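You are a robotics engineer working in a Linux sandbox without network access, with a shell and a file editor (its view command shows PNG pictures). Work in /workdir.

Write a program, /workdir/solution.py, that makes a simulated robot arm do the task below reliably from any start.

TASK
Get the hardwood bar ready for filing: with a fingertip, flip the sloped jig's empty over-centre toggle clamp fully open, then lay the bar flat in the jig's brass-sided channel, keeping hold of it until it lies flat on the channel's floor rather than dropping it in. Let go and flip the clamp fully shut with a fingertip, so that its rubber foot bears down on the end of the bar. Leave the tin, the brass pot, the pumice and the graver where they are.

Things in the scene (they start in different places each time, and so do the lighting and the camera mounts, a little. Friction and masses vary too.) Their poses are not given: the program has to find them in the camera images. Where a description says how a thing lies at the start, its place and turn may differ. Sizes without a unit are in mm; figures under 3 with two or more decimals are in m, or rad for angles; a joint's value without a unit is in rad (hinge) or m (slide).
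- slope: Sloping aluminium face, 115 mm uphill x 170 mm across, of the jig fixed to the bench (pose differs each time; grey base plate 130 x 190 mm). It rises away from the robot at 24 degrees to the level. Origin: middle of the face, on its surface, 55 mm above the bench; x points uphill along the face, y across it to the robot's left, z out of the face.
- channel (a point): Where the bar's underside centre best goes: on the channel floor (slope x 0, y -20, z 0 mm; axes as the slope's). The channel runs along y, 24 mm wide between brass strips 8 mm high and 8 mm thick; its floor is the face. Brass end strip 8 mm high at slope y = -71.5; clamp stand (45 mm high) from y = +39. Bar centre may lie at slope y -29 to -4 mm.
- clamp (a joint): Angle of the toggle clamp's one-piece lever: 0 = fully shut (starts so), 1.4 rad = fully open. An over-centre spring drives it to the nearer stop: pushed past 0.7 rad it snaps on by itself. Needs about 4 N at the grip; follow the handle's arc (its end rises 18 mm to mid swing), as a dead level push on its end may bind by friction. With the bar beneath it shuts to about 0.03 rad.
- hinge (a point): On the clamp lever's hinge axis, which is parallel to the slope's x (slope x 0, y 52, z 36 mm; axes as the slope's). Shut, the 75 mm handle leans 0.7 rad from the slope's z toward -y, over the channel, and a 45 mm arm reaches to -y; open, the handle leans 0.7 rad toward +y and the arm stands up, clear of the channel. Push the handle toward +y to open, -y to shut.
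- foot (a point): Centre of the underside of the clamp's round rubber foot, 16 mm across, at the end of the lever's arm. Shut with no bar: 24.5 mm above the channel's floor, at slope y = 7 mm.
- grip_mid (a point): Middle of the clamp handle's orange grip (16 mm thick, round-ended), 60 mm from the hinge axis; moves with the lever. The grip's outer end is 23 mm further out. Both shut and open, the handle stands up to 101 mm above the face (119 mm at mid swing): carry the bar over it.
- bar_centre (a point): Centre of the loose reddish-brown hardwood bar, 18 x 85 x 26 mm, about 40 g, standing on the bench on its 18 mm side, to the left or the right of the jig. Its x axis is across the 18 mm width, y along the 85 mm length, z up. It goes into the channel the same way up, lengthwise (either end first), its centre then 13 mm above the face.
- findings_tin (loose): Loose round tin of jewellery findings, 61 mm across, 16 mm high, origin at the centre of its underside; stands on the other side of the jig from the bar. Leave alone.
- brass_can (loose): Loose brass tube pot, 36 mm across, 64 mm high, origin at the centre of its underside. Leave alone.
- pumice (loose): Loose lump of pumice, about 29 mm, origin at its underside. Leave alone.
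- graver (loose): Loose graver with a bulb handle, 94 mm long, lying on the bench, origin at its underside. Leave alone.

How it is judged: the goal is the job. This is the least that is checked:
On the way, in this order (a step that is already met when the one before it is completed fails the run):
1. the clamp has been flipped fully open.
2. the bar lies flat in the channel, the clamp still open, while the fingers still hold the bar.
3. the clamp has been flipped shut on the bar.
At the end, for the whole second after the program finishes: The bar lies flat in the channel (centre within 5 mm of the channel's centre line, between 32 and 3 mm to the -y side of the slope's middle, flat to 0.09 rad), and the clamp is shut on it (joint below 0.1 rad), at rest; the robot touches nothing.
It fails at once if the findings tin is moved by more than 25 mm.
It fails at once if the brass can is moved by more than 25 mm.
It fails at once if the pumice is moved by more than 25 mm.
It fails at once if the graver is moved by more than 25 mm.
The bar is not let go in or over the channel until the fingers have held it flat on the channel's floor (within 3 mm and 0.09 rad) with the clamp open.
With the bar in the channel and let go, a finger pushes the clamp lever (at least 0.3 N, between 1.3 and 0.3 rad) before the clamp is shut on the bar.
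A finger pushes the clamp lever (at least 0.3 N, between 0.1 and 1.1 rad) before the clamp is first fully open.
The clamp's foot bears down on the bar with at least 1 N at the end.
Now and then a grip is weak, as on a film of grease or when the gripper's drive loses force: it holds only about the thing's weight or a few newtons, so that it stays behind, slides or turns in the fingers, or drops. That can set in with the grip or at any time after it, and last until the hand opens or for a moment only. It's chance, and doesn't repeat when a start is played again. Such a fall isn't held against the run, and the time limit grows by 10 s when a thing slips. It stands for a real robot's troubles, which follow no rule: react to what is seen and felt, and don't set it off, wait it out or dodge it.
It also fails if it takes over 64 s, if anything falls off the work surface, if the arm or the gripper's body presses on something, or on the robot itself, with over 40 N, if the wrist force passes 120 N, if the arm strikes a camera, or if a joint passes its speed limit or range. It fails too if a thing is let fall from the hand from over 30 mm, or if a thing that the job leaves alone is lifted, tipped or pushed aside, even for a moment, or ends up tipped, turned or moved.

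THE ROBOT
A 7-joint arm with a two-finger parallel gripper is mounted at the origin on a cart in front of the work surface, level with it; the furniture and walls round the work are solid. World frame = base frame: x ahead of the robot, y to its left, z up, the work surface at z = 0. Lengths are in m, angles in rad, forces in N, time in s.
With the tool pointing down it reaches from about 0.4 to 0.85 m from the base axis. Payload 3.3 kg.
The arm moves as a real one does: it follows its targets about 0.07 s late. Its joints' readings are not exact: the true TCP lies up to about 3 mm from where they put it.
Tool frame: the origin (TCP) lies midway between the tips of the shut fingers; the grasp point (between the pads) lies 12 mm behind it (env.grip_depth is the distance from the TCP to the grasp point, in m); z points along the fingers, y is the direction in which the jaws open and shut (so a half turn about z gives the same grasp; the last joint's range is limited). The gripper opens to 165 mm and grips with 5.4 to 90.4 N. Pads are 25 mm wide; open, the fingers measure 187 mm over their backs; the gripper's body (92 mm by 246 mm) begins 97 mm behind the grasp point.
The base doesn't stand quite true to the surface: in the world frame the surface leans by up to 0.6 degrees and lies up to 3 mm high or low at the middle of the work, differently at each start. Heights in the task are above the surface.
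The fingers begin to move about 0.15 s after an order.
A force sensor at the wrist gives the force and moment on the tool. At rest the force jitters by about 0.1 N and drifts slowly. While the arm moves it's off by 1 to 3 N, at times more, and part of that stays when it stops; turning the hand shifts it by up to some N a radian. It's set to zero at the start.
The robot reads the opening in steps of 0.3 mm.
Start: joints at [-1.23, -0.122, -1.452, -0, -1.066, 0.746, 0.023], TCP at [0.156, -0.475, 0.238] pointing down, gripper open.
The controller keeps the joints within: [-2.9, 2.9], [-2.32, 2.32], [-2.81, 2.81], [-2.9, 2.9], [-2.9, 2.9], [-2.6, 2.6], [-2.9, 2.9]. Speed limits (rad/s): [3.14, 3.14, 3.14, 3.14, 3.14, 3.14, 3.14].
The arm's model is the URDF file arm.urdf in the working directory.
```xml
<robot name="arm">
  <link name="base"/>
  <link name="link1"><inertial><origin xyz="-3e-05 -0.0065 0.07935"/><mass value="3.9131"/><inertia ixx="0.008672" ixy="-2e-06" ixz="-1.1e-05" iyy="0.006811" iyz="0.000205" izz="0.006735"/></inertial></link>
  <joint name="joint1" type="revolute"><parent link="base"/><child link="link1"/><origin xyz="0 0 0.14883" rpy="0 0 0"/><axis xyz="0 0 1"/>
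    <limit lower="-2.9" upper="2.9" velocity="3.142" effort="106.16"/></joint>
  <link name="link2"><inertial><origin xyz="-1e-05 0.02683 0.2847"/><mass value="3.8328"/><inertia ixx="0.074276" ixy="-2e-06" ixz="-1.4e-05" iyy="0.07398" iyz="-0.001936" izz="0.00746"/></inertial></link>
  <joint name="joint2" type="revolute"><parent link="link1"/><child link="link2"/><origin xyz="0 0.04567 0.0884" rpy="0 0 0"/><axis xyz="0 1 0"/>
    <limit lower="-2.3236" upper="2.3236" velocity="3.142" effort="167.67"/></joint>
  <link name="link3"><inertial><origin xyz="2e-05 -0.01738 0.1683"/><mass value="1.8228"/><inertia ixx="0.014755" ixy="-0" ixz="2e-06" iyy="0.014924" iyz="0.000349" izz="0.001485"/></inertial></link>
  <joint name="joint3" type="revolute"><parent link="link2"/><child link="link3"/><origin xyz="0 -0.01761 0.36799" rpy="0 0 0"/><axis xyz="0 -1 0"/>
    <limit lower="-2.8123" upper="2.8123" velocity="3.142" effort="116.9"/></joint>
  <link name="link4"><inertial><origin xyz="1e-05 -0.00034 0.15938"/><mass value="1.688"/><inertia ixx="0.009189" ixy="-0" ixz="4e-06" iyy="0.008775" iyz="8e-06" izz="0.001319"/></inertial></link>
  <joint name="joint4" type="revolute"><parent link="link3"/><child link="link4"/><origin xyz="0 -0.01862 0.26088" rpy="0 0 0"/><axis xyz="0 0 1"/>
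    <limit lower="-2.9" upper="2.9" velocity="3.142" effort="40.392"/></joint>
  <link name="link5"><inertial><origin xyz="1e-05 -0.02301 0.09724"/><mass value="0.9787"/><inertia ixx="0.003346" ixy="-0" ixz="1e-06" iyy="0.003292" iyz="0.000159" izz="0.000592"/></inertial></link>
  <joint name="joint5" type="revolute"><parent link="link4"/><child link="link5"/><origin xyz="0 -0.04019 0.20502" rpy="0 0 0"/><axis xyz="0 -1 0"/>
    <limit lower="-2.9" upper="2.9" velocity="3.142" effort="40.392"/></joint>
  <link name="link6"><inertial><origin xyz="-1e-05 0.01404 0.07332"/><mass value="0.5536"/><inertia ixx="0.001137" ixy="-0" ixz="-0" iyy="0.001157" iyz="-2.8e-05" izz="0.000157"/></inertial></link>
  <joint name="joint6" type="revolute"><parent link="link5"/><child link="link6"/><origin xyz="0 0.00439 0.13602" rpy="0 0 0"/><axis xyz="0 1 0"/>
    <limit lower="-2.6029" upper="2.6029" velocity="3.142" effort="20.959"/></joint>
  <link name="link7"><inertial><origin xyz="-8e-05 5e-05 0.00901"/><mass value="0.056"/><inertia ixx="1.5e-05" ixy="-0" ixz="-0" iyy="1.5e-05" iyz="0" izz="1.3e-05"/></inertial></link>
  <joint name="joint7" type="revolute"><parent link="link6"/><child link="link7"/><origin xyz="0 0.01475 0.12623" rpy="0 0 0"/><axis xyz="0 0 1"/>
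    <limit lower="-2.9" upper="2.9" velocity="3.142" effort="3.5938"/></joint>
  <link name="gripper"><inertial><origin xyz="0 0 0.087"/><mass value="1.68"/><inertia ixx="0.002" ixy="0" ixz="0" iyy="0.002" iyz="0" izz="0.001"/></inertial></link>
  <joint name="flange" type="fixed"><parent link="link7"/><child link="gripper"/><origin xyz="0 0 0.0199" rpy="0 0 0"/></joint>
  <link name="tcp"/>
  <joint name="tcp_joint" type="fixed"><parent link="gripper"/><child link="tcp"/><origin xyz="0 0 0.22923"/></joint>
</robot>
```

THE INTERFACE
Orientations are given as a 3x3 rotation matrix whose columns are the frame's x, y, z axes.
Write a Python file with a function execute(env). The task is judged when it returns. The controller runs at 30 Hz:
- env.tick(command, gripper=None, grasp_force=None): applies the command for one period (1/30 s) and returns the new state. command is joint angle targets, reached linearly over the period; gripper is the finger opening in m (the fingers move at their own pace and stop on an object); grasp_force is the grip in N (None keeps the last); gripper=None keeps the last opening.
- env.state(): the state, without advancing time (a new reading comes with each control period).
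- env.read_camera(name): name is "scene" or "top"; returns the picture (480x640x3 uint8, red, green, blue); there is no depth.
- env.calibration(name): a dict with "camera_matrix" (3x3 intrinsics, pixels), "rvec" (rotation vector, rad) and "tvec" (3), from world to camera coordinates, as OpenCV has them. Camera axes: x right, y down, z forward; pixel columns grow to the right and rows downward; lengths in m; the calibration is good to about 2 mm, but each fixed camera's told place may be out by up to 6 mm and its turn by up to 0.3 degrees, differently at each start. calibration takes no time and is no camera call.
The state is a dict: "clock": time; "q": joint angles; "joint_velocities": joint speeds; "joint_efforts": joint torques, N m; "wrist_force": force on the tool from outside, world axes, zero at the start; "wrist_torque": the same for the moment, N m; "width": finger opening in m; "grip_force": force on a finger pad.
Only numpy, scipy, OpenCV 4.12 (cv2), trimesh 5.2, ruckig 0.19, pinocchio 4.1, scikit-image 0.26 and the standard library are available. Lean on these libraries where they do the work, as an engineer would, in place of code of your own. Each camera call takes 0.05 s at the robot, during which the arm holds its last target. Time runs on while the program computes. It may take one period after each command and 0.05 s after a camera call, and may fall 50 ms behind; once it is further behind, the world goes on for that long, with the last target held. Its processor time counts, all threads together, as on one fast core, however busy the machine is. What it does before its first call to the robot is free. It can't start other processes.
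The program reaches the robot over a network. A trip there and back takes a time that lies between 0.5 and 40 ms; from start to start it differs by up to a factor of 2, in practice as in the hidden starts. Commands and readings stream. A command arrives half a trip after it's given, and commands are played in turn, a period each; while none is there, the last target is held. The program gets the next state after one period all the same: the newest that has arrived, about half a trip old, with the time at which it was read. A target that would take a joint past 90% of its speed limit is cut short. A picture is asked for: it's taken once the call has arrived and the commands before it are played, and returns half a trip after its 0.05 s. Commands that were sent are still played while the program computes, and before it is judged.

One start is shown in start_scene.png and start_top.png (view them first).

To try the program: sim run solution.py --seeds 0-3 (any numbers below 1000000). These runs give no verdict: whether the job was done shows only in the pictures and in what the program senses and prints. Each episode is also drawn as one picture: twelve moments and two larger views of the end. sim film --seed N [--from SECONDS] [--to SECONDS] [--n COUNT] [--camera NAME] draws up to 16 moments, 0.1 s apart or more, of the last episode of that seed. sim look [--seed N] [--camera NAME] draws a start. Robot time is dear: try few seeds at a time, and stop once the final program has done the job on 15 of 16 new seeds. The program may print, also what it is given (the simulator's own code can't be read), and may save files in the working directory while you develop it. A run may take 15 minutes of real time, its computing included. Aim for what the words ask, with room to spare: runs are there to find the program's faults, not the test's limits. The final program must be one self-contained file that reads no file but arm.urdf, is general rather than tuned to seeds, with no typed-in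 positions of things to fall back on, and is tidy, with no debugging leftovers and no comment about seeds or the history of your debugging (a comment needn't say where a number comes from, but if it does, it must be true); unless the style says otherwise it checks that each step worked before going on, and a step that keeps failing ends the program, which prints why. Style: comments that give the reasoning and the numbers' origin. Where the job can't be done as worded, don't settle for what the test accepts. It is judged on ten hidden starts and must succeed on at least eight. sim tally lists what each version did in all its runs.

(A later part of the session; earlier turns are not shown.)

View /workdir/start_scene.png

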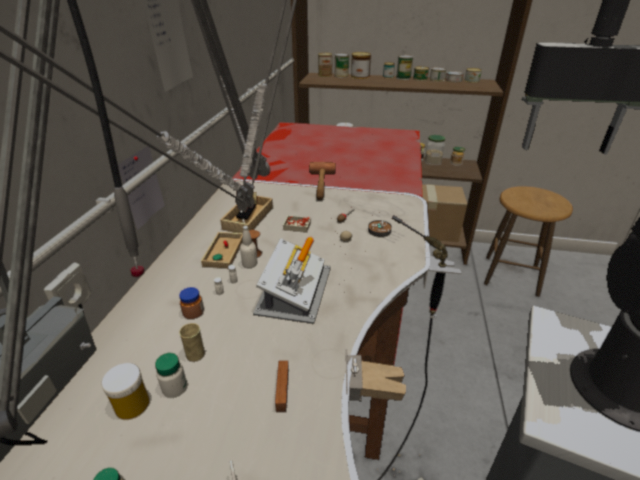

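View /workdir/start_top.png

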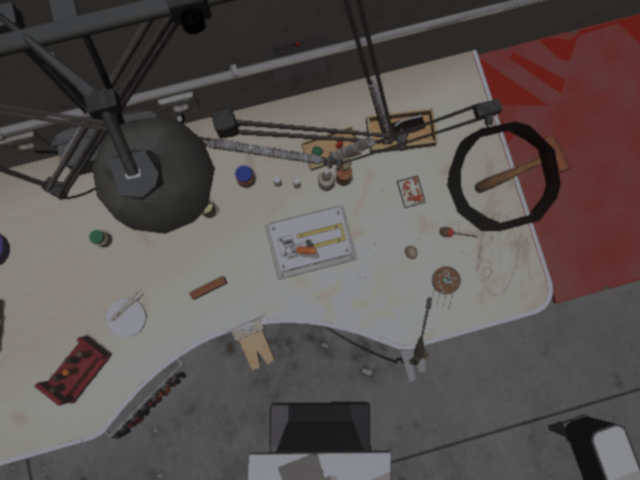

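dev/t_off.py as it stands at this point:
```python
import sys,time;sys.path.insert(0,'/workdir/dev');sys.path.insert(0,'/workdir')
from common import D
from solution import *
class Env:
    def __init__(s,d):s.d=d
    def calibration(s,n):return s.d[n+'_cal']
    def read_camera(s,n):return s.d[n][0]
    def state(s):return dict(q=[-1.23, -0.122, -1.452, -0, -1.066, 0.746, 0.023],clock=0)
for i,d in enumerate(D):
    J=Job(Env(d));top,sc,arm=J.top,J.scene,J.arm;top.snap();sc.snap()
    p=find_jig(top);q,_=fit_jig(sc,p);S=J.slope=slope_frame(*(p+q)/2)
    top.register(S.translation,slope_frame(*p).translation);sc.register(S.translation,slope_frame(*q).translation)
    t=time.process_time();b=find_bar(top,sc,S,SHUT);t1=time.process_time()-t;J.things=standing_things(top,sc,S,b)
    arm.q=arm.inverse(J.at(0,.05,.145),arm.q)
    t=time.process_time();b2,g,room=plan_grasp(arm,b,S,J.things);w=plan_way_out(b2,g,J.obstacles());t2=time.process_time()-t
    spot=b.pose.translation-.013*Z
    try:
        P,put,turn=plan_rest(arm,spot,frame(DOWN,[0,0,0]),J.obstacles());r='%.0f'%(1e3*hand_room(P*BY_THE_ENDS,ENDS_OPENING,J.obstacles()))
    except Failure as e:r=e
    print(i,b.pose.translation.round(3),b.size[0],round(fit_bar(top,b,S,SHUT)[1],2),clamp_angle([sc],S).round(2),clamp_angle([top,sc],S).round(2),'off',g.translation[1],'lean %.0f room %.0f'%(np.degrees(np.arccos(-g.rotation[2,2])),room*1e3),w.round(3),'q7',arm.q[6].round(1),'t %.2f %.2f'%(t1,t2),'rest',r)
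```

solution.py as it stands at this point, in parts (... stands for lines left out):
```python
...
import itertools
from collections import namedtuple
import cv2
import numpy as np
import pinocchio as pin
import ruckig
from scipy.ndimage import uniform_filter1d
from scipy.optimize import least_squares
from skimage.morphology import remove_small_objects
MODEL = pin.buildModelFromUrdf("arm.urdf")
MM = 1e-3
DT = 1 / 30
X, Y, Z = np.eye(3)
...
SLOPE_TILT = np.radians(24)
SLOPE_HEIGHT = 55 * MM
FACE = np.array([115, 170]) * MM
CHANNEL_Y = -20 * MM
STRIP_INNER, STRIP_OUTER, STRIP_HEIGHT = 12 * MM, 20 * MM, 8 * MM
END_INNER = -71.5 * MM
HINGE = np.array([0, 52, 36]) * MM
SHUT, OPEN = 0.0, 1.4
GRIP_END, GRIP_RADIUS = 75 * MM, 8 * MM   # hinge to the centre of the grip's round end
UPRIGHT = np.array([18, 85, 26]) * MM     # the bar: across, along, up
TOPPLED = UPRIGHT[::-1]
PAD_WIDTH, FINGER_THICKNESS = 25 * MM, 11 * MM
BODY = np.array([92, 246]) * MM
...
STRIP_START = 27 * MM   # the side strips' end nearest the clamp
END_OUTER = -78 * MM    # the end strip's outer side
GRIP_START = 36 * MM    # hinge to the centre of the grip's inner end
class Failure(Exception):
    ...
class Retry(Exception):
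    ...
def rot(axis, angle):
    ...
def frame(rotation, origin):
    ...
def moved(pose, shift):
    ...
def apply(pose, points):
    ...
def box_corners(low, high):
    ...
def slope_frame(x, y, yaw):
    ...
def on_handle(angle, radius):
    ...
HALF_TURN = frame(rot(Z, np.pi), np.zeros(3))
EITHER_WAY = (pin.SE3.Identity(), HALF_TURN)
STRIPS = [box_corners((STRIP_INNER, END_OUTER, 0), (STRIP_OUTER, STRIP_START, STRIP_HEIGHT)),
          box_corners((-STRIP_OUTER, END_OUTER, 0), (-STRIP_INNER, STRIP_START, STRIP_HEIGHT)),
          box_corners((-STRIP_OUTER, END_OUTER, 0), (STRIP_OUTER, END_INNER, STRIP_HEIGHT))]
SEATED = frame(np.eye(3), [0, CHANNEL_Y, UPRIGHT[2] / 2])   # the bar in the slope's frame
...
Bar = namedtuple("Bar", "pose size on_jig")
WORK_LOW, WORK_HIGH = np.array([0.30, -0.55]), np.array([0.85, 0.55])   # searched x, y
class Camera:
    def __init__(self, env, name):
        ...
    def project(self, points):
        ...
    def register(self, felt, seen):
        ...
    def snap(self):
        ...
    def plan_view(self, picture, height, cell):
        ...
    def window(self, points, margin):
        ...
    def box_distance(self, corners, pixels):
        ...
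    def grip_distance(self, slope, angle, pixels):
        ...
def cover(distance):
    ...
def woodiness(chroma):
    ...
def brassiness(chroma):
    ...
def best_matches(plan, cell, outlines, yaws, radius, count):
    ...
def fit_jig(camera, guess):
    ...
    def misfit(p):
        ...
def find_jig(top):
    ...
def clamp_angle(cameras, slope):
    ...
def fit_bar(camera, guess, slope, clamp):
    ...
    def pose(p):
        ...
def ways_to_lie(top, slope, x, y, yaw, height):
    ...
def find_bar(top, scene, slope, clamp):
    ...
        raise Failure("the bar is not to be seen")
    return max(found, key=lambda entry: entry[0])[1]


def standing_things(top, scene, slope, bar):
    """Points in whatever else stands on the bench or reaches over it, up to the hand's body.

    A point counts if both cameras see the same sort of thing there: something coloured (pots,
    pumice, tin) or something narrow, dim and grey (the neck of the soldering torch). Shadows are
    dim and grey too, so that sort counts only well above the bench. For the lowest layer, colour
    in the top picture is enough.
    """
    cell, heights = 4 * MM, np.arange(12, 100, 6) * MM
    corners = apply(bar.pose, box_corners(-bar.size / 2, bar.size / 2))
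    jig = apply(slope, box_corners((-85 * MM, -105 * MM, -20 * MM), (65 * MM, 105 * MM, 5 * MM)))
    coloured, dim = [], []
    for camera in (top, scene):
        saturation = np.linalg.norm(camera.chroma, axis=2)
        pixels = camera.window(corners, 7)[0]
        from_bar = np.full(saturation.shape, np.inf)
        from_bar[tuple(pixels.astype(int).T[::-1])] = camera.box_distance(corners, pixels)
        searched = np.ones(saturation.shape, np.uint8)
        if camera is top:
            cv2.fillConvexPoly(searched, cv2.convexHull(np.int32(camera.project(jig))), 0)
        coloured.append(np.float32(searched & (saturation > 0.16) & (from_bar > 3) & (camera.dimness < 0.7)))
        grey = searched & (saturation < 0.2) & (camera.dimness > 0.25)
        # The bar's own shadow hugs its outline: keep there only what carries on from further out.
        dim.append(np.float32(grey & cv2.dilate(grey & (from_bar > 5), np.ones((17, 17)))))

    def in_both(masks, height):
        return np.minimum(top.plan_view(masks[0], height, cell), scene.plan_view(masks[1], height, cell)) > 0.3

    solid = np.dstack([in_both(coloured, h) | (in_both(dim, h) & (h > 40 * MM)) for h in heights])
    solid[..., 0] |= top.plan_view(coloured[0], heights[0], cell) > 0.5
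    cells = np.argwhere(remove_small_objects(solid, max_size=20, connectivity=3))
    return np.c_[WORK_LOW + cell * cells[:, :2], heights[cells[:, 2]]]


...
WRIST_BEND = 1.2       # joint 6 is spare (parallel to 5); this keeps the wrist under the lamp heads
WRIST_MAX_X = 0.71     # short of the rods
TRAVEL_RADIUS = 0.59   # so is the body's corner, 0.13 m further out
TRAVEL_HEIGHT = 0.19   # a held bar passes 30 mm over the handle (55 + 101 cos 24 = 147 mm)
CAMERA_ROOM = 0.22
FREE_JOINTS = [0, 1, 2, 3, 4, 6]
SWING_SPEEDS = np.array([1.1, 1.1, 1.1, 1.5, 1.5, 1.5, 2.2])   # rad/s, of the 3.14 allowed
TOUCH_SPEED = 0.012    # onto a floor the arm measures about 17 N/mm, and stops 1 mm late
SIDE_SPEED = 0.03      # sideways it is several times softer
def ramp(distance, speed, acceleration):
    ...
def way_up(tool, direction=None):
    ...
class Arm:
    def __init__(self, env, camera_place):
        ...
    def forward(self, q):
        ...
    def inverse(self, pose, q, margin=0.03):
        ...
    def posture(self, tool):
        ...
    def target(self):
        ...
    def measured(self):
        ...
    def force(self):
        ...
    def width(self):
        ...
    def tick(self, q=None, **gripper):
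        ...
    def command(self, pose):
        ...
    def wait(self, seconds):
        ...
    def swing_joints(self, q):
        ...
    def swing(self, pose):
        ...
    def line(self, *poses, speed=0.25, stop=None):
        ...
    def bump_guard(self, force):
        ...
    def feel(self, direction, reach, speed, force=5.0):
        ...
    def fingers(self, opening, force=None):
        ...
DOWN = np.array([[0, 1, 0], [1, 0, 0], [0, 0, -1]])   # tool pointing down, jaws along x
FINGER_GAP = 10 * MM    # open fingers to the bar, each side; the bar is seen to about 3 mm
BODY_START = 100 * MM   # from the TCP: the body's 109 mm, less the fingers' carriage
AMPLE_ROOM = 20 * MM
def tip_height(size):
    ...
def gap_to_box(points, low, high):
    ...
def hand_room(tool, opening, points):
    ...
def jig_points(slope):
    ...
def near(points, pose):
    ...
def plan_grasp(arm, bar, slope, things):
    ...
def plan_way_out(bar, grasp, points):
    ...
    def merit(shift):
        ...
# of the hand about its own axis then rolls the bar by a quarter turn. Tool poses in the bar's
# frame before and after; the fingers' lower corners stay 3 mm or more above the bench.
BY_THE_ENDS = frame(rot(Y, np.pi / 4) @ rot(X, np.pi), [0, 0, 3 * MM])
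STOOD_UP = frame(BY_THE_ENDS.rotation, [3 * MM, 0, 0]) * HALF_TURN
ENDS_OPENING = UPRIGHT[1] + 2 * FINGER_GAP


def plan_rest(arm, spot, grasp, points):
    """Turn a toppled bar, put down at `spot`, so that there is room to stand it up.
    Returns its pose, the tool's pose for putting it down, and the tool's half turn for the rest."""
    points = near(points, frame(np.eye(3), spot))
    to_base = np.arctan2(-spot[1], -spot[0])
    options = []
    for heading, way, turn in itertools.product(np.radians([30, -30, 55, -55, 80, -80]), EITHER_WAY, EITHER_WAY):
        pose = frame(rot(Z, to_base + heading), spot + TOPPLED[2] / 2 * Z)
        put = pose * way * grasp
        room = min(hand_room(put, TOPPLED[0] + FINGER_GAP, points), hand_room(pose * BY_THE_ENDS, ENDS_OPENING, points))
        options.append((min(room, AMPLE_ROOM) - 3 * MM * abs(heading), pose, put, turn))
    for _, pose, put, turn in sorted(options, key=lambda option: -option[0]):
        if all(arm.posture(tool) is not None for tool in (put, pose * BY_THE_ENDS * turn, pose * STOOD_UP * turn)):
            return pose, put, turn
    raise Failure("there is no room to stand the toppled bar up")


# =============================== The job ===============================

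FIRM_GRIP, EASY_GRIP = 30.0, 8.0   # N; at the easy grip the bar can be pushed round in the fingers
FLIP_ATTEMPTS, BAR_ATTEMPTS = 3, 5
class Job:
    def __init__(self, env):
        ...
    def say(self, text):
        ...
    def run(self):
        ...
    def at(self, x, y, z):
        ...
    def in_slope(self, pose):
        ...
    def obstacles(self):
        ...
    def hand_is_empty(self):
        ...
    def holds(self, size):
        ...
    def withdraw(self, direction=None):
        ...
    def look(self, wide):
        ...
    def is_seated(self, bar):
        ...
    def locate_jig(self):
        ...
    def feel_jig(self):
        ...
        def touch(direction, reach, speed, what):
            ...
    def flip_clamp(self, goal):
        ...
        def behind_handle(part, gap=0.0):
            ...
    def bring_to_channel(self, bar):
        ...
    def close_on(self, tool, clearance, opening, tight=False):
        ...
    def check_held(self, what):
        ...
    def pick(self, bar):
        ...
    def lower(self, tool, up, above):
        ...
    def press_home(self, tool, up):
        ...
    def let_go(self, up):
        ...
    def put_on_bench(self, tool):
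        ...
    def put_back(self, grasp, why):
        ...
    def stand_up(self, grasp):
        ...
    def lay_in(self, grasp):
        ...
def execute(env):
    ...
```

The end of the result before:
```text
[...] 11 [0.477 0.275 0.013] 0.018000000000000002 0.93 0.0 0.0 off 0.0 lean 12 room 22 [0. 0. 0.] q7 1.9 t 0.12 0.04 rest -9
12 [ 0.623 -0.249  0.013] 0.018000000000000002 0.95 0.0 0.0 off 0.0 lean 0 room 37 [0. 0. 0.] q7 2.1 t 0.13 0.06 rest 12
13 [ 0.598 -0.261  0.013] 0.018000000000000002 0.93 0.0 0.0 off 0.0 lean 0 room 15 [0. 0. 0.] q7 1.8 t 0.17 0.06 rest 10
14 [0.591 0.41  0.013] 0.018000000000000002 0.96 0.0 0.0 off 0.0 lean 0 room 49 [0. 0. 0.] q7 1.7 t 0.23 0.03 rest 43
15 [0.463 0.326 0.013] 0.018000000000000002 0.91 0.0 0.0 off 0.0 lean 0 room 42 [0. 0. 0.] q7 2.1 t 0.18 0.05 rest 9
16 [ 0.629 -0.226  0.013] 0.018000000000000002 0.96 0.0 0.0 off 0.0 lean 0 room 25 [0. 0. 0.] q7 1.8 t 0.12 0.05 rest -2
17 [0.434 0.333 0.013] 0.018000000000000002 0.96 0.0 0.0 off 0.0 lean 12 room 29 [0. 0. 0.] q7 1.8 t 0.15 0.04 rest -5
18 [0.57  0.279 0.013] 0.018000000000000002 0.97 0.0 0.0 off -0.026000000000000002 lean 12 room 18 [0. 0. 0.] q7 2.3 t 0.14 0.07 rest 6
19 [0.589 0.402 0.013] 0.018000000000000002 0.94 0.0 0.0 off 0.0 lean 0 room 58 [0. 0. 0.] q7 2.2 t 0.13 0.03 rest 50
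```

```bash
cd /workdir; python - <<'E'
s=open('solution.py').read()
s=s.replace("""    A point counts if both cameras see the same sort of thing there: something coloured (pots,
    pumice, tin) or something narrow, dim and grey (the neck of the soldering torch). Shadows are
    dim and grey too, so that sort counts only well above the bench. For the lowest layer, colour
    in the top picture is enough.
""","""    A point counts if both cameras see the same sort of thing there: something coloured (pot,
    pumice, tin), up to the pot's 64 mm, or something narrow, dim and grey (the neck of the
    soldering torch). Shadows are dim and grey too, so that sort counts only well above the
    bench. For the lowest layer, colour in the top picture is enough.
""")
s=s.replace("np.dstack([in_both(coloured, h) | (in_both(dim, h) & (h > 40 * MM)) for h in heights])","np.dstack([(in_both(coloured, h) & (h < 68 * MM)) | (in_both(dim, h) & (h > 40 * MM)) for h in heights])")
a=s.index("def plan_rest");b=s.index("    for _, pose, put, turn in sorted")
s=s[:a]+'''def plan_rest(arm, spot, grasp, points):
    """Place and turn a toppled bar, at `spot` or a little further in from the bench's edge, so
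    that there is room to stand it up with the hand leaning more or less toward the base.
    Returns its pose, the tool's pose for putting it down, and the tool's half turn for the rest."""
    points = near(points, frame(np.eye(3), spot))
    to_base = np.arctan2(-spot[1], -spot[0])
    shifts = np.array([(0, 0, 0), (40, 0, 0), (80, 0, 0), (80, 40, 0), (80, -40, 0)]) * MM
    options = []
    for shift, heading in itertools.product(shifts, np.radians([30, -30, 55, -55, 80, -80])):
        pose = frame(rot(Z, to_base + heading), spot + shift + TOPPLED[2] / 2 * Z)
        ends_room = hand_room(pose * BY_THE_ENDS, ENDS_OPENING, points)
        for put in (pose * way * grasp for way in EITHER_WAY):
            room = min(ends_room, hand_room(put, TOPPLED[0] + 2 * FINGER_GAP, points), AMPLE_ROOM)
            merit = room - 3 * MM * abs(heading) - 0.05 * np.linalg.norm(shift)
            options += [(merit, pose, put, turn) for turn in EITHER_WAY]
'''+s[b:]
open('solution.py','w').write(s)
E
OMP_NUM_THREADS=1 python dev/t_off.py | sed 's/0.018000000000000002//'; sim run solution.py --seeds 2,5,9,10
```

```text
0 [ 0.54  -0.404  0.013]  0.92 0.0 0.0 off 0.0 lean 0 room 41 [0. 0. 0.] q7 1.9 t 0.19 0.11 rest 21
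1 [ 0.594 -0.282  0.013]  0.92 0.0 0.0 off 0.0 lean 0 room 36 [0. 0. 0.] q7 1.3 t 0.19 0.07 rest 27
2 [ 0.482 -0.23   0.013]  0.98 0.0 0.0 off -0.026000000000000002 lean 24 room 23 [0.02  0.015 0.   ] q7 2.1 t 0.26 0.08 rest 21
3 [ 0.614 -0.252  0.013]  0.92 0.0 0.0 off 0.0 lean 0 room 34 [0. 0. 0.] q7 1.4 t 0.20 0.05 rest 3
4 [ 0.516 -0.333  0.013]  0.92 0.04 0.0 off 0.0 lean 0 room 50 [0. 0. 0.] q7 1.9 t 0.20 0.07 rest 20
5 [0.538 0.173 0.013]  0.92 0.0 0.0 off 0.0 lean 24 room 39 [0. 0. 0.] q7 1.8 t 0.16 0.04 rest 28
6 [0.522 0.287 0.013]  0.93 0.0 0.0 off 0.0 lean 0 room 56 [0. 0. 0.] q7 1.8 t 0.18 0.04 rest 24
7 [ 0.579 -0.395  0.013]  0.95 0.0 0.0 off 0.0 lean 0 room 37 [0. 0. 0.] q7 2.3 t 0.15 0.13 rest 11
8 [0.485 0.201 0.013]  0.96 0.0 0.0 off 0.0 lean 0 room 38 [0. 0. 0.] q7 1.5 t 0.13 0.04 rest 10
9 [0.608 0.253 0.013]  0.97 0.0 0.0 off -0.013000000000000001 lean 12 room 9 [0.019 0.017 0.   ] q7 1.8 t 0.15 0.16 rest 2
10 [ 0.504 -0.222  0.013]  0.97 0.0 0.0 off -0.013000000000000001 lean 24 room 22 [0.011 0.023 0.   ] q7 1.9 t 0.14 0.05 rest 18
11 [0.477 0.275 0.013]  0.93 0.0 0.0 off 0.0 lean 12 room 22 [0. 0. 0.] q7 1.9 t 0.14 0.03 rest 20
12 [ 0.623 -0.249  0.013]  0.95 0.0 0.0 off 0.0 lean 0 room 37 [0. 0. 0.] q7 2.1 t 0.12 0.04 rest 18
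13 [ 0.598 -0.261  0.013]  0.93 0.0 0.0 off -0.013000000000000001 lean 12 room 20 [0. 0. 0.] q7 1.8 t 0.15 0.03 rest 10
14 [0.591 0.41  0.013]  0.96 0.0 0.0 off 0.0 lean 0 room 61 [0. 0. 0.] q7 1.7 t 0.23 0.03 rest 21
15 [0.463 0.326 0.013]  0.91 0.0 0.0 off 0.0 lean 0 room 42 [0. 0. 0.] q7 2.1 t 0.15 0.04 rest 36
16 [ 0.629 -0.226  0.013]  0.96 0.0 0.0 off 0.0 lean 0 room 25 [0. 0. 0.] q7 1.8 t 0.13 0.04 rest -2
17 [0.434 0.333 0.013]  0.96 0.0 0.0 off 0.0 lean 0 room 50 [0. 0. 0.] q7 1.8 t 0.22 0.04 rest 29
18 [0.57  0.279 0.013]  0.97 0.0 0.0 off -0.026000000000000002 lean 12 room 18 [0. 0. 0.] q7 2.3 t 0.13 0.07 rest 24
19 [0.589 0.402 0.013]  0.94 0.0 0.0 off 0.0 lean 0 room 67 [0. 0. 0.] q7 2.2 t 0.14 0.03 rest 50
seed 2: ran (36.51 s, 0.35 s of it while the program computed)
  peaks (forces smoothed over 0.04 s; joint_speed as a share of its limit): {'wrist_N': 19.04, 'joint_speed': 0.6}
  printed:
     10.4 s  jig felt [ 3.1 -6.6 -0.1] mm from where it was seen
     14.1 s  clamp pushed, now at 1.40 rad
     14.1 s  grasping -26 mm from the middle, leaning 24 degrees, with 22 mm of room
     26.1 s  the bar touched down -2.3 mm early
     28.5 s  clamp at 1.40 rad; bar upright at slope [ -4.4 -17.   13. ] mm
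     33.6 s  clamp pushed, now at 0.00 rad
     35.0 s  clamp at 0.04 rad; bar upright at slope [ -4.9 -17.4  13. ] mm
     35.0 s  done: the bar lies in the channel and the clamp is shut on it
seed 5: ran (35.27 s, 0.41 s of it while the program computed)
  peaks (forces smoothed over 0.04 s; joint_speed as a share of its limit): {'wrist_N': 19.58, 'joint_speed': 0.72}
  printed:
     10.4 s  jig felt [-0.4  0.9  0.8] mm from where it was seen
     14.1 s  clamp pushed, now at 1.40 rad
     14.1 s  grasping 0 mm from the middle, leaning 24 degrees, with 39 mm of room
     25.0 s  the bar touched down -1.7 mm early
     27.4 s  clamp at 1.40 rad; bar upright at slope [ -3.5 -20.1  13. ] mm
     32.5 s  clamp pushed, now at 0.00 rad
     33.8 s  clamp at 0.04 rad; bar upright at slope [ -4.2 -15.7  13. ] mm
     33.8 s  done: the bar lies in the channel and the clamp is shut on it
seed 9: ran (37.68 s, 0.45 s of it while the program computed)
  peaks (forces smoothed over 0.04 s; joint_speed as a share of its limit): {'wrist_N': 17.44, 'joint_speed': 0.41}
  printed:
     10.1 s  jig felt [-0.3 -3.4  1. ] mm from where it was seen
     13.8 s  clamp pushed, now at 1.40 rad
     13.8 s  grasping 0 mm from the middle, leaning 12 degrees, with 7 mm of room
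     27.1 s  the bar touched down -1.6 mm early
     29.7 s  clamp at 1.40 rad; bar upright at slope [ -4.  -22.5  13. ] mm
     34.8 s  clamp pushed, now at 0.00 rad
     36.2 s  clamp at 0.04 rad; bar upright at slope [ -4.1 -18.2  13. ] mm
     36.2 s  done: the bar lies in the channel and the clamp is shut on it
seed 10: ran (35.92 s, 0.38 s of it while the program computed)
  peaks (forces smoothed over 0.04 s; joint_speed as a share of its limit): {'wrist_N': 17.82, 'joint_speed': 0.6}
  printed:
     10.0 s  jig felt [ 2.3 -0.4  2.2] mm from where it was seen
     13.8 s  clamp pushed, now at 1.40 rad
     13.8 s  grasping -13 mm from the middle, leaning 24 degrees, with 22 mm of room
     25.6 s  the bar touched down -1.9 mm early
     27.9 s  clamp at 1.40 rad; bar upright at slope [ -4.2 -14.8  13. ] mm
     33.0 s  clamp pushed, now at 0.00 rad
     34.4 s  clamp at 0.04 rad; bar upright at slope [ -4.7 -15.4  13. ] mm
     34.4 s  done: the bar lies in the channel and the clamp is shut on it
seed 2 drawn, picture: /workdir/pics/film_29_2.png
seed 5 drawn, picture: /workdir/pics/film_29_5.png
seed 9 drawn, picture: /workdir/pics/film_29_9.png
seed 10 drawn, picture: /workdir/pics/film_29_10.png
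4 run
```

View /workdir/pics/film_29_2.png

```bash
cd /workdir; sim film --seed 9 --from 15.5 --to 29 --n 16
```

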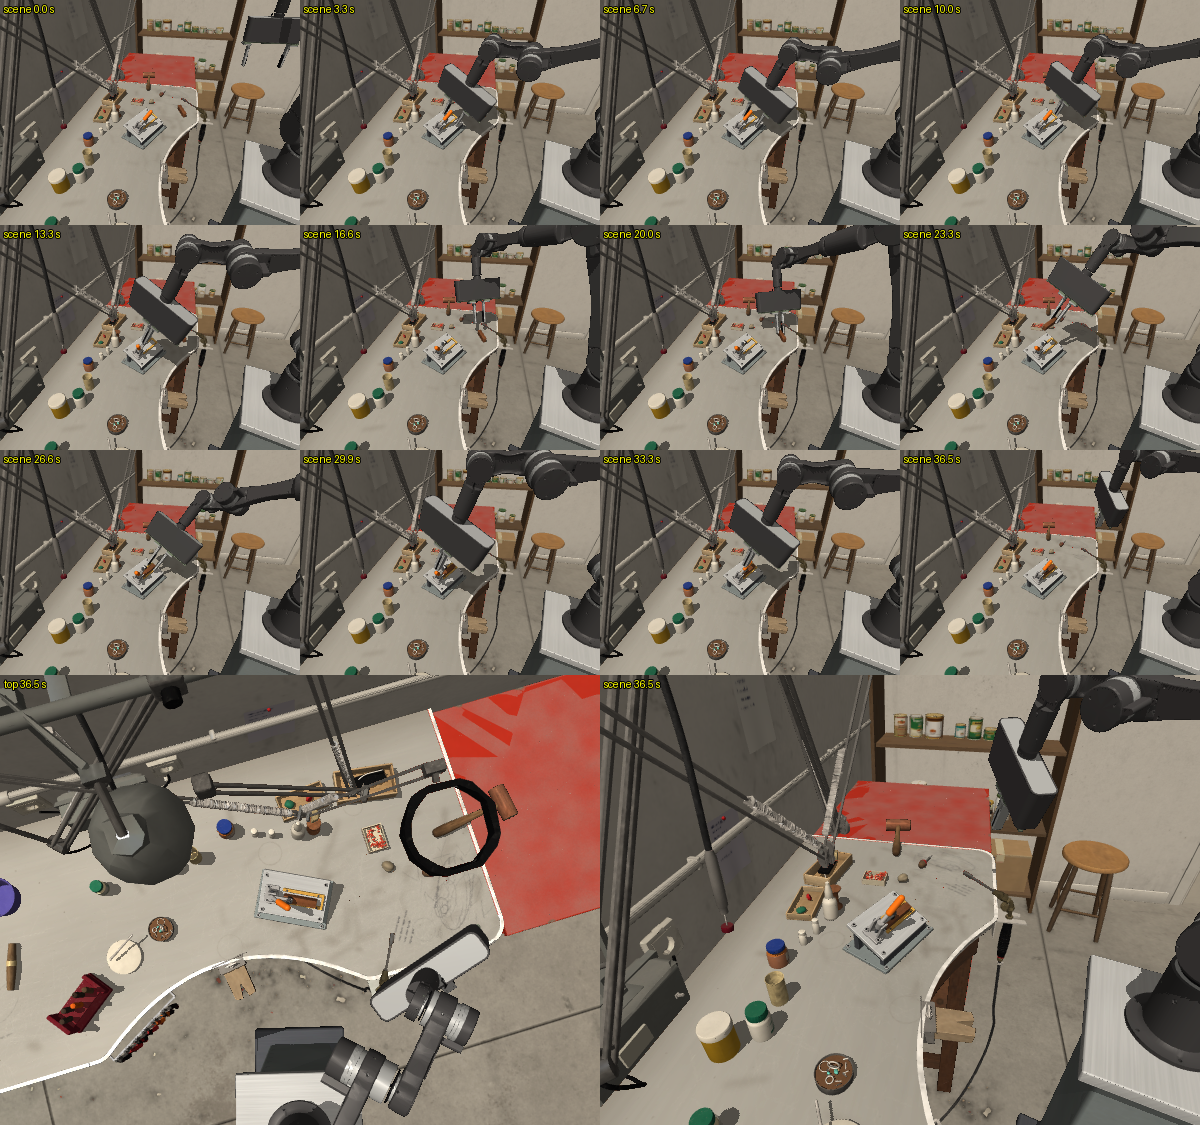

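```text
picture: /workdir/pics/part_0_9.png
```

View /workdir/pics/part_0_9.png

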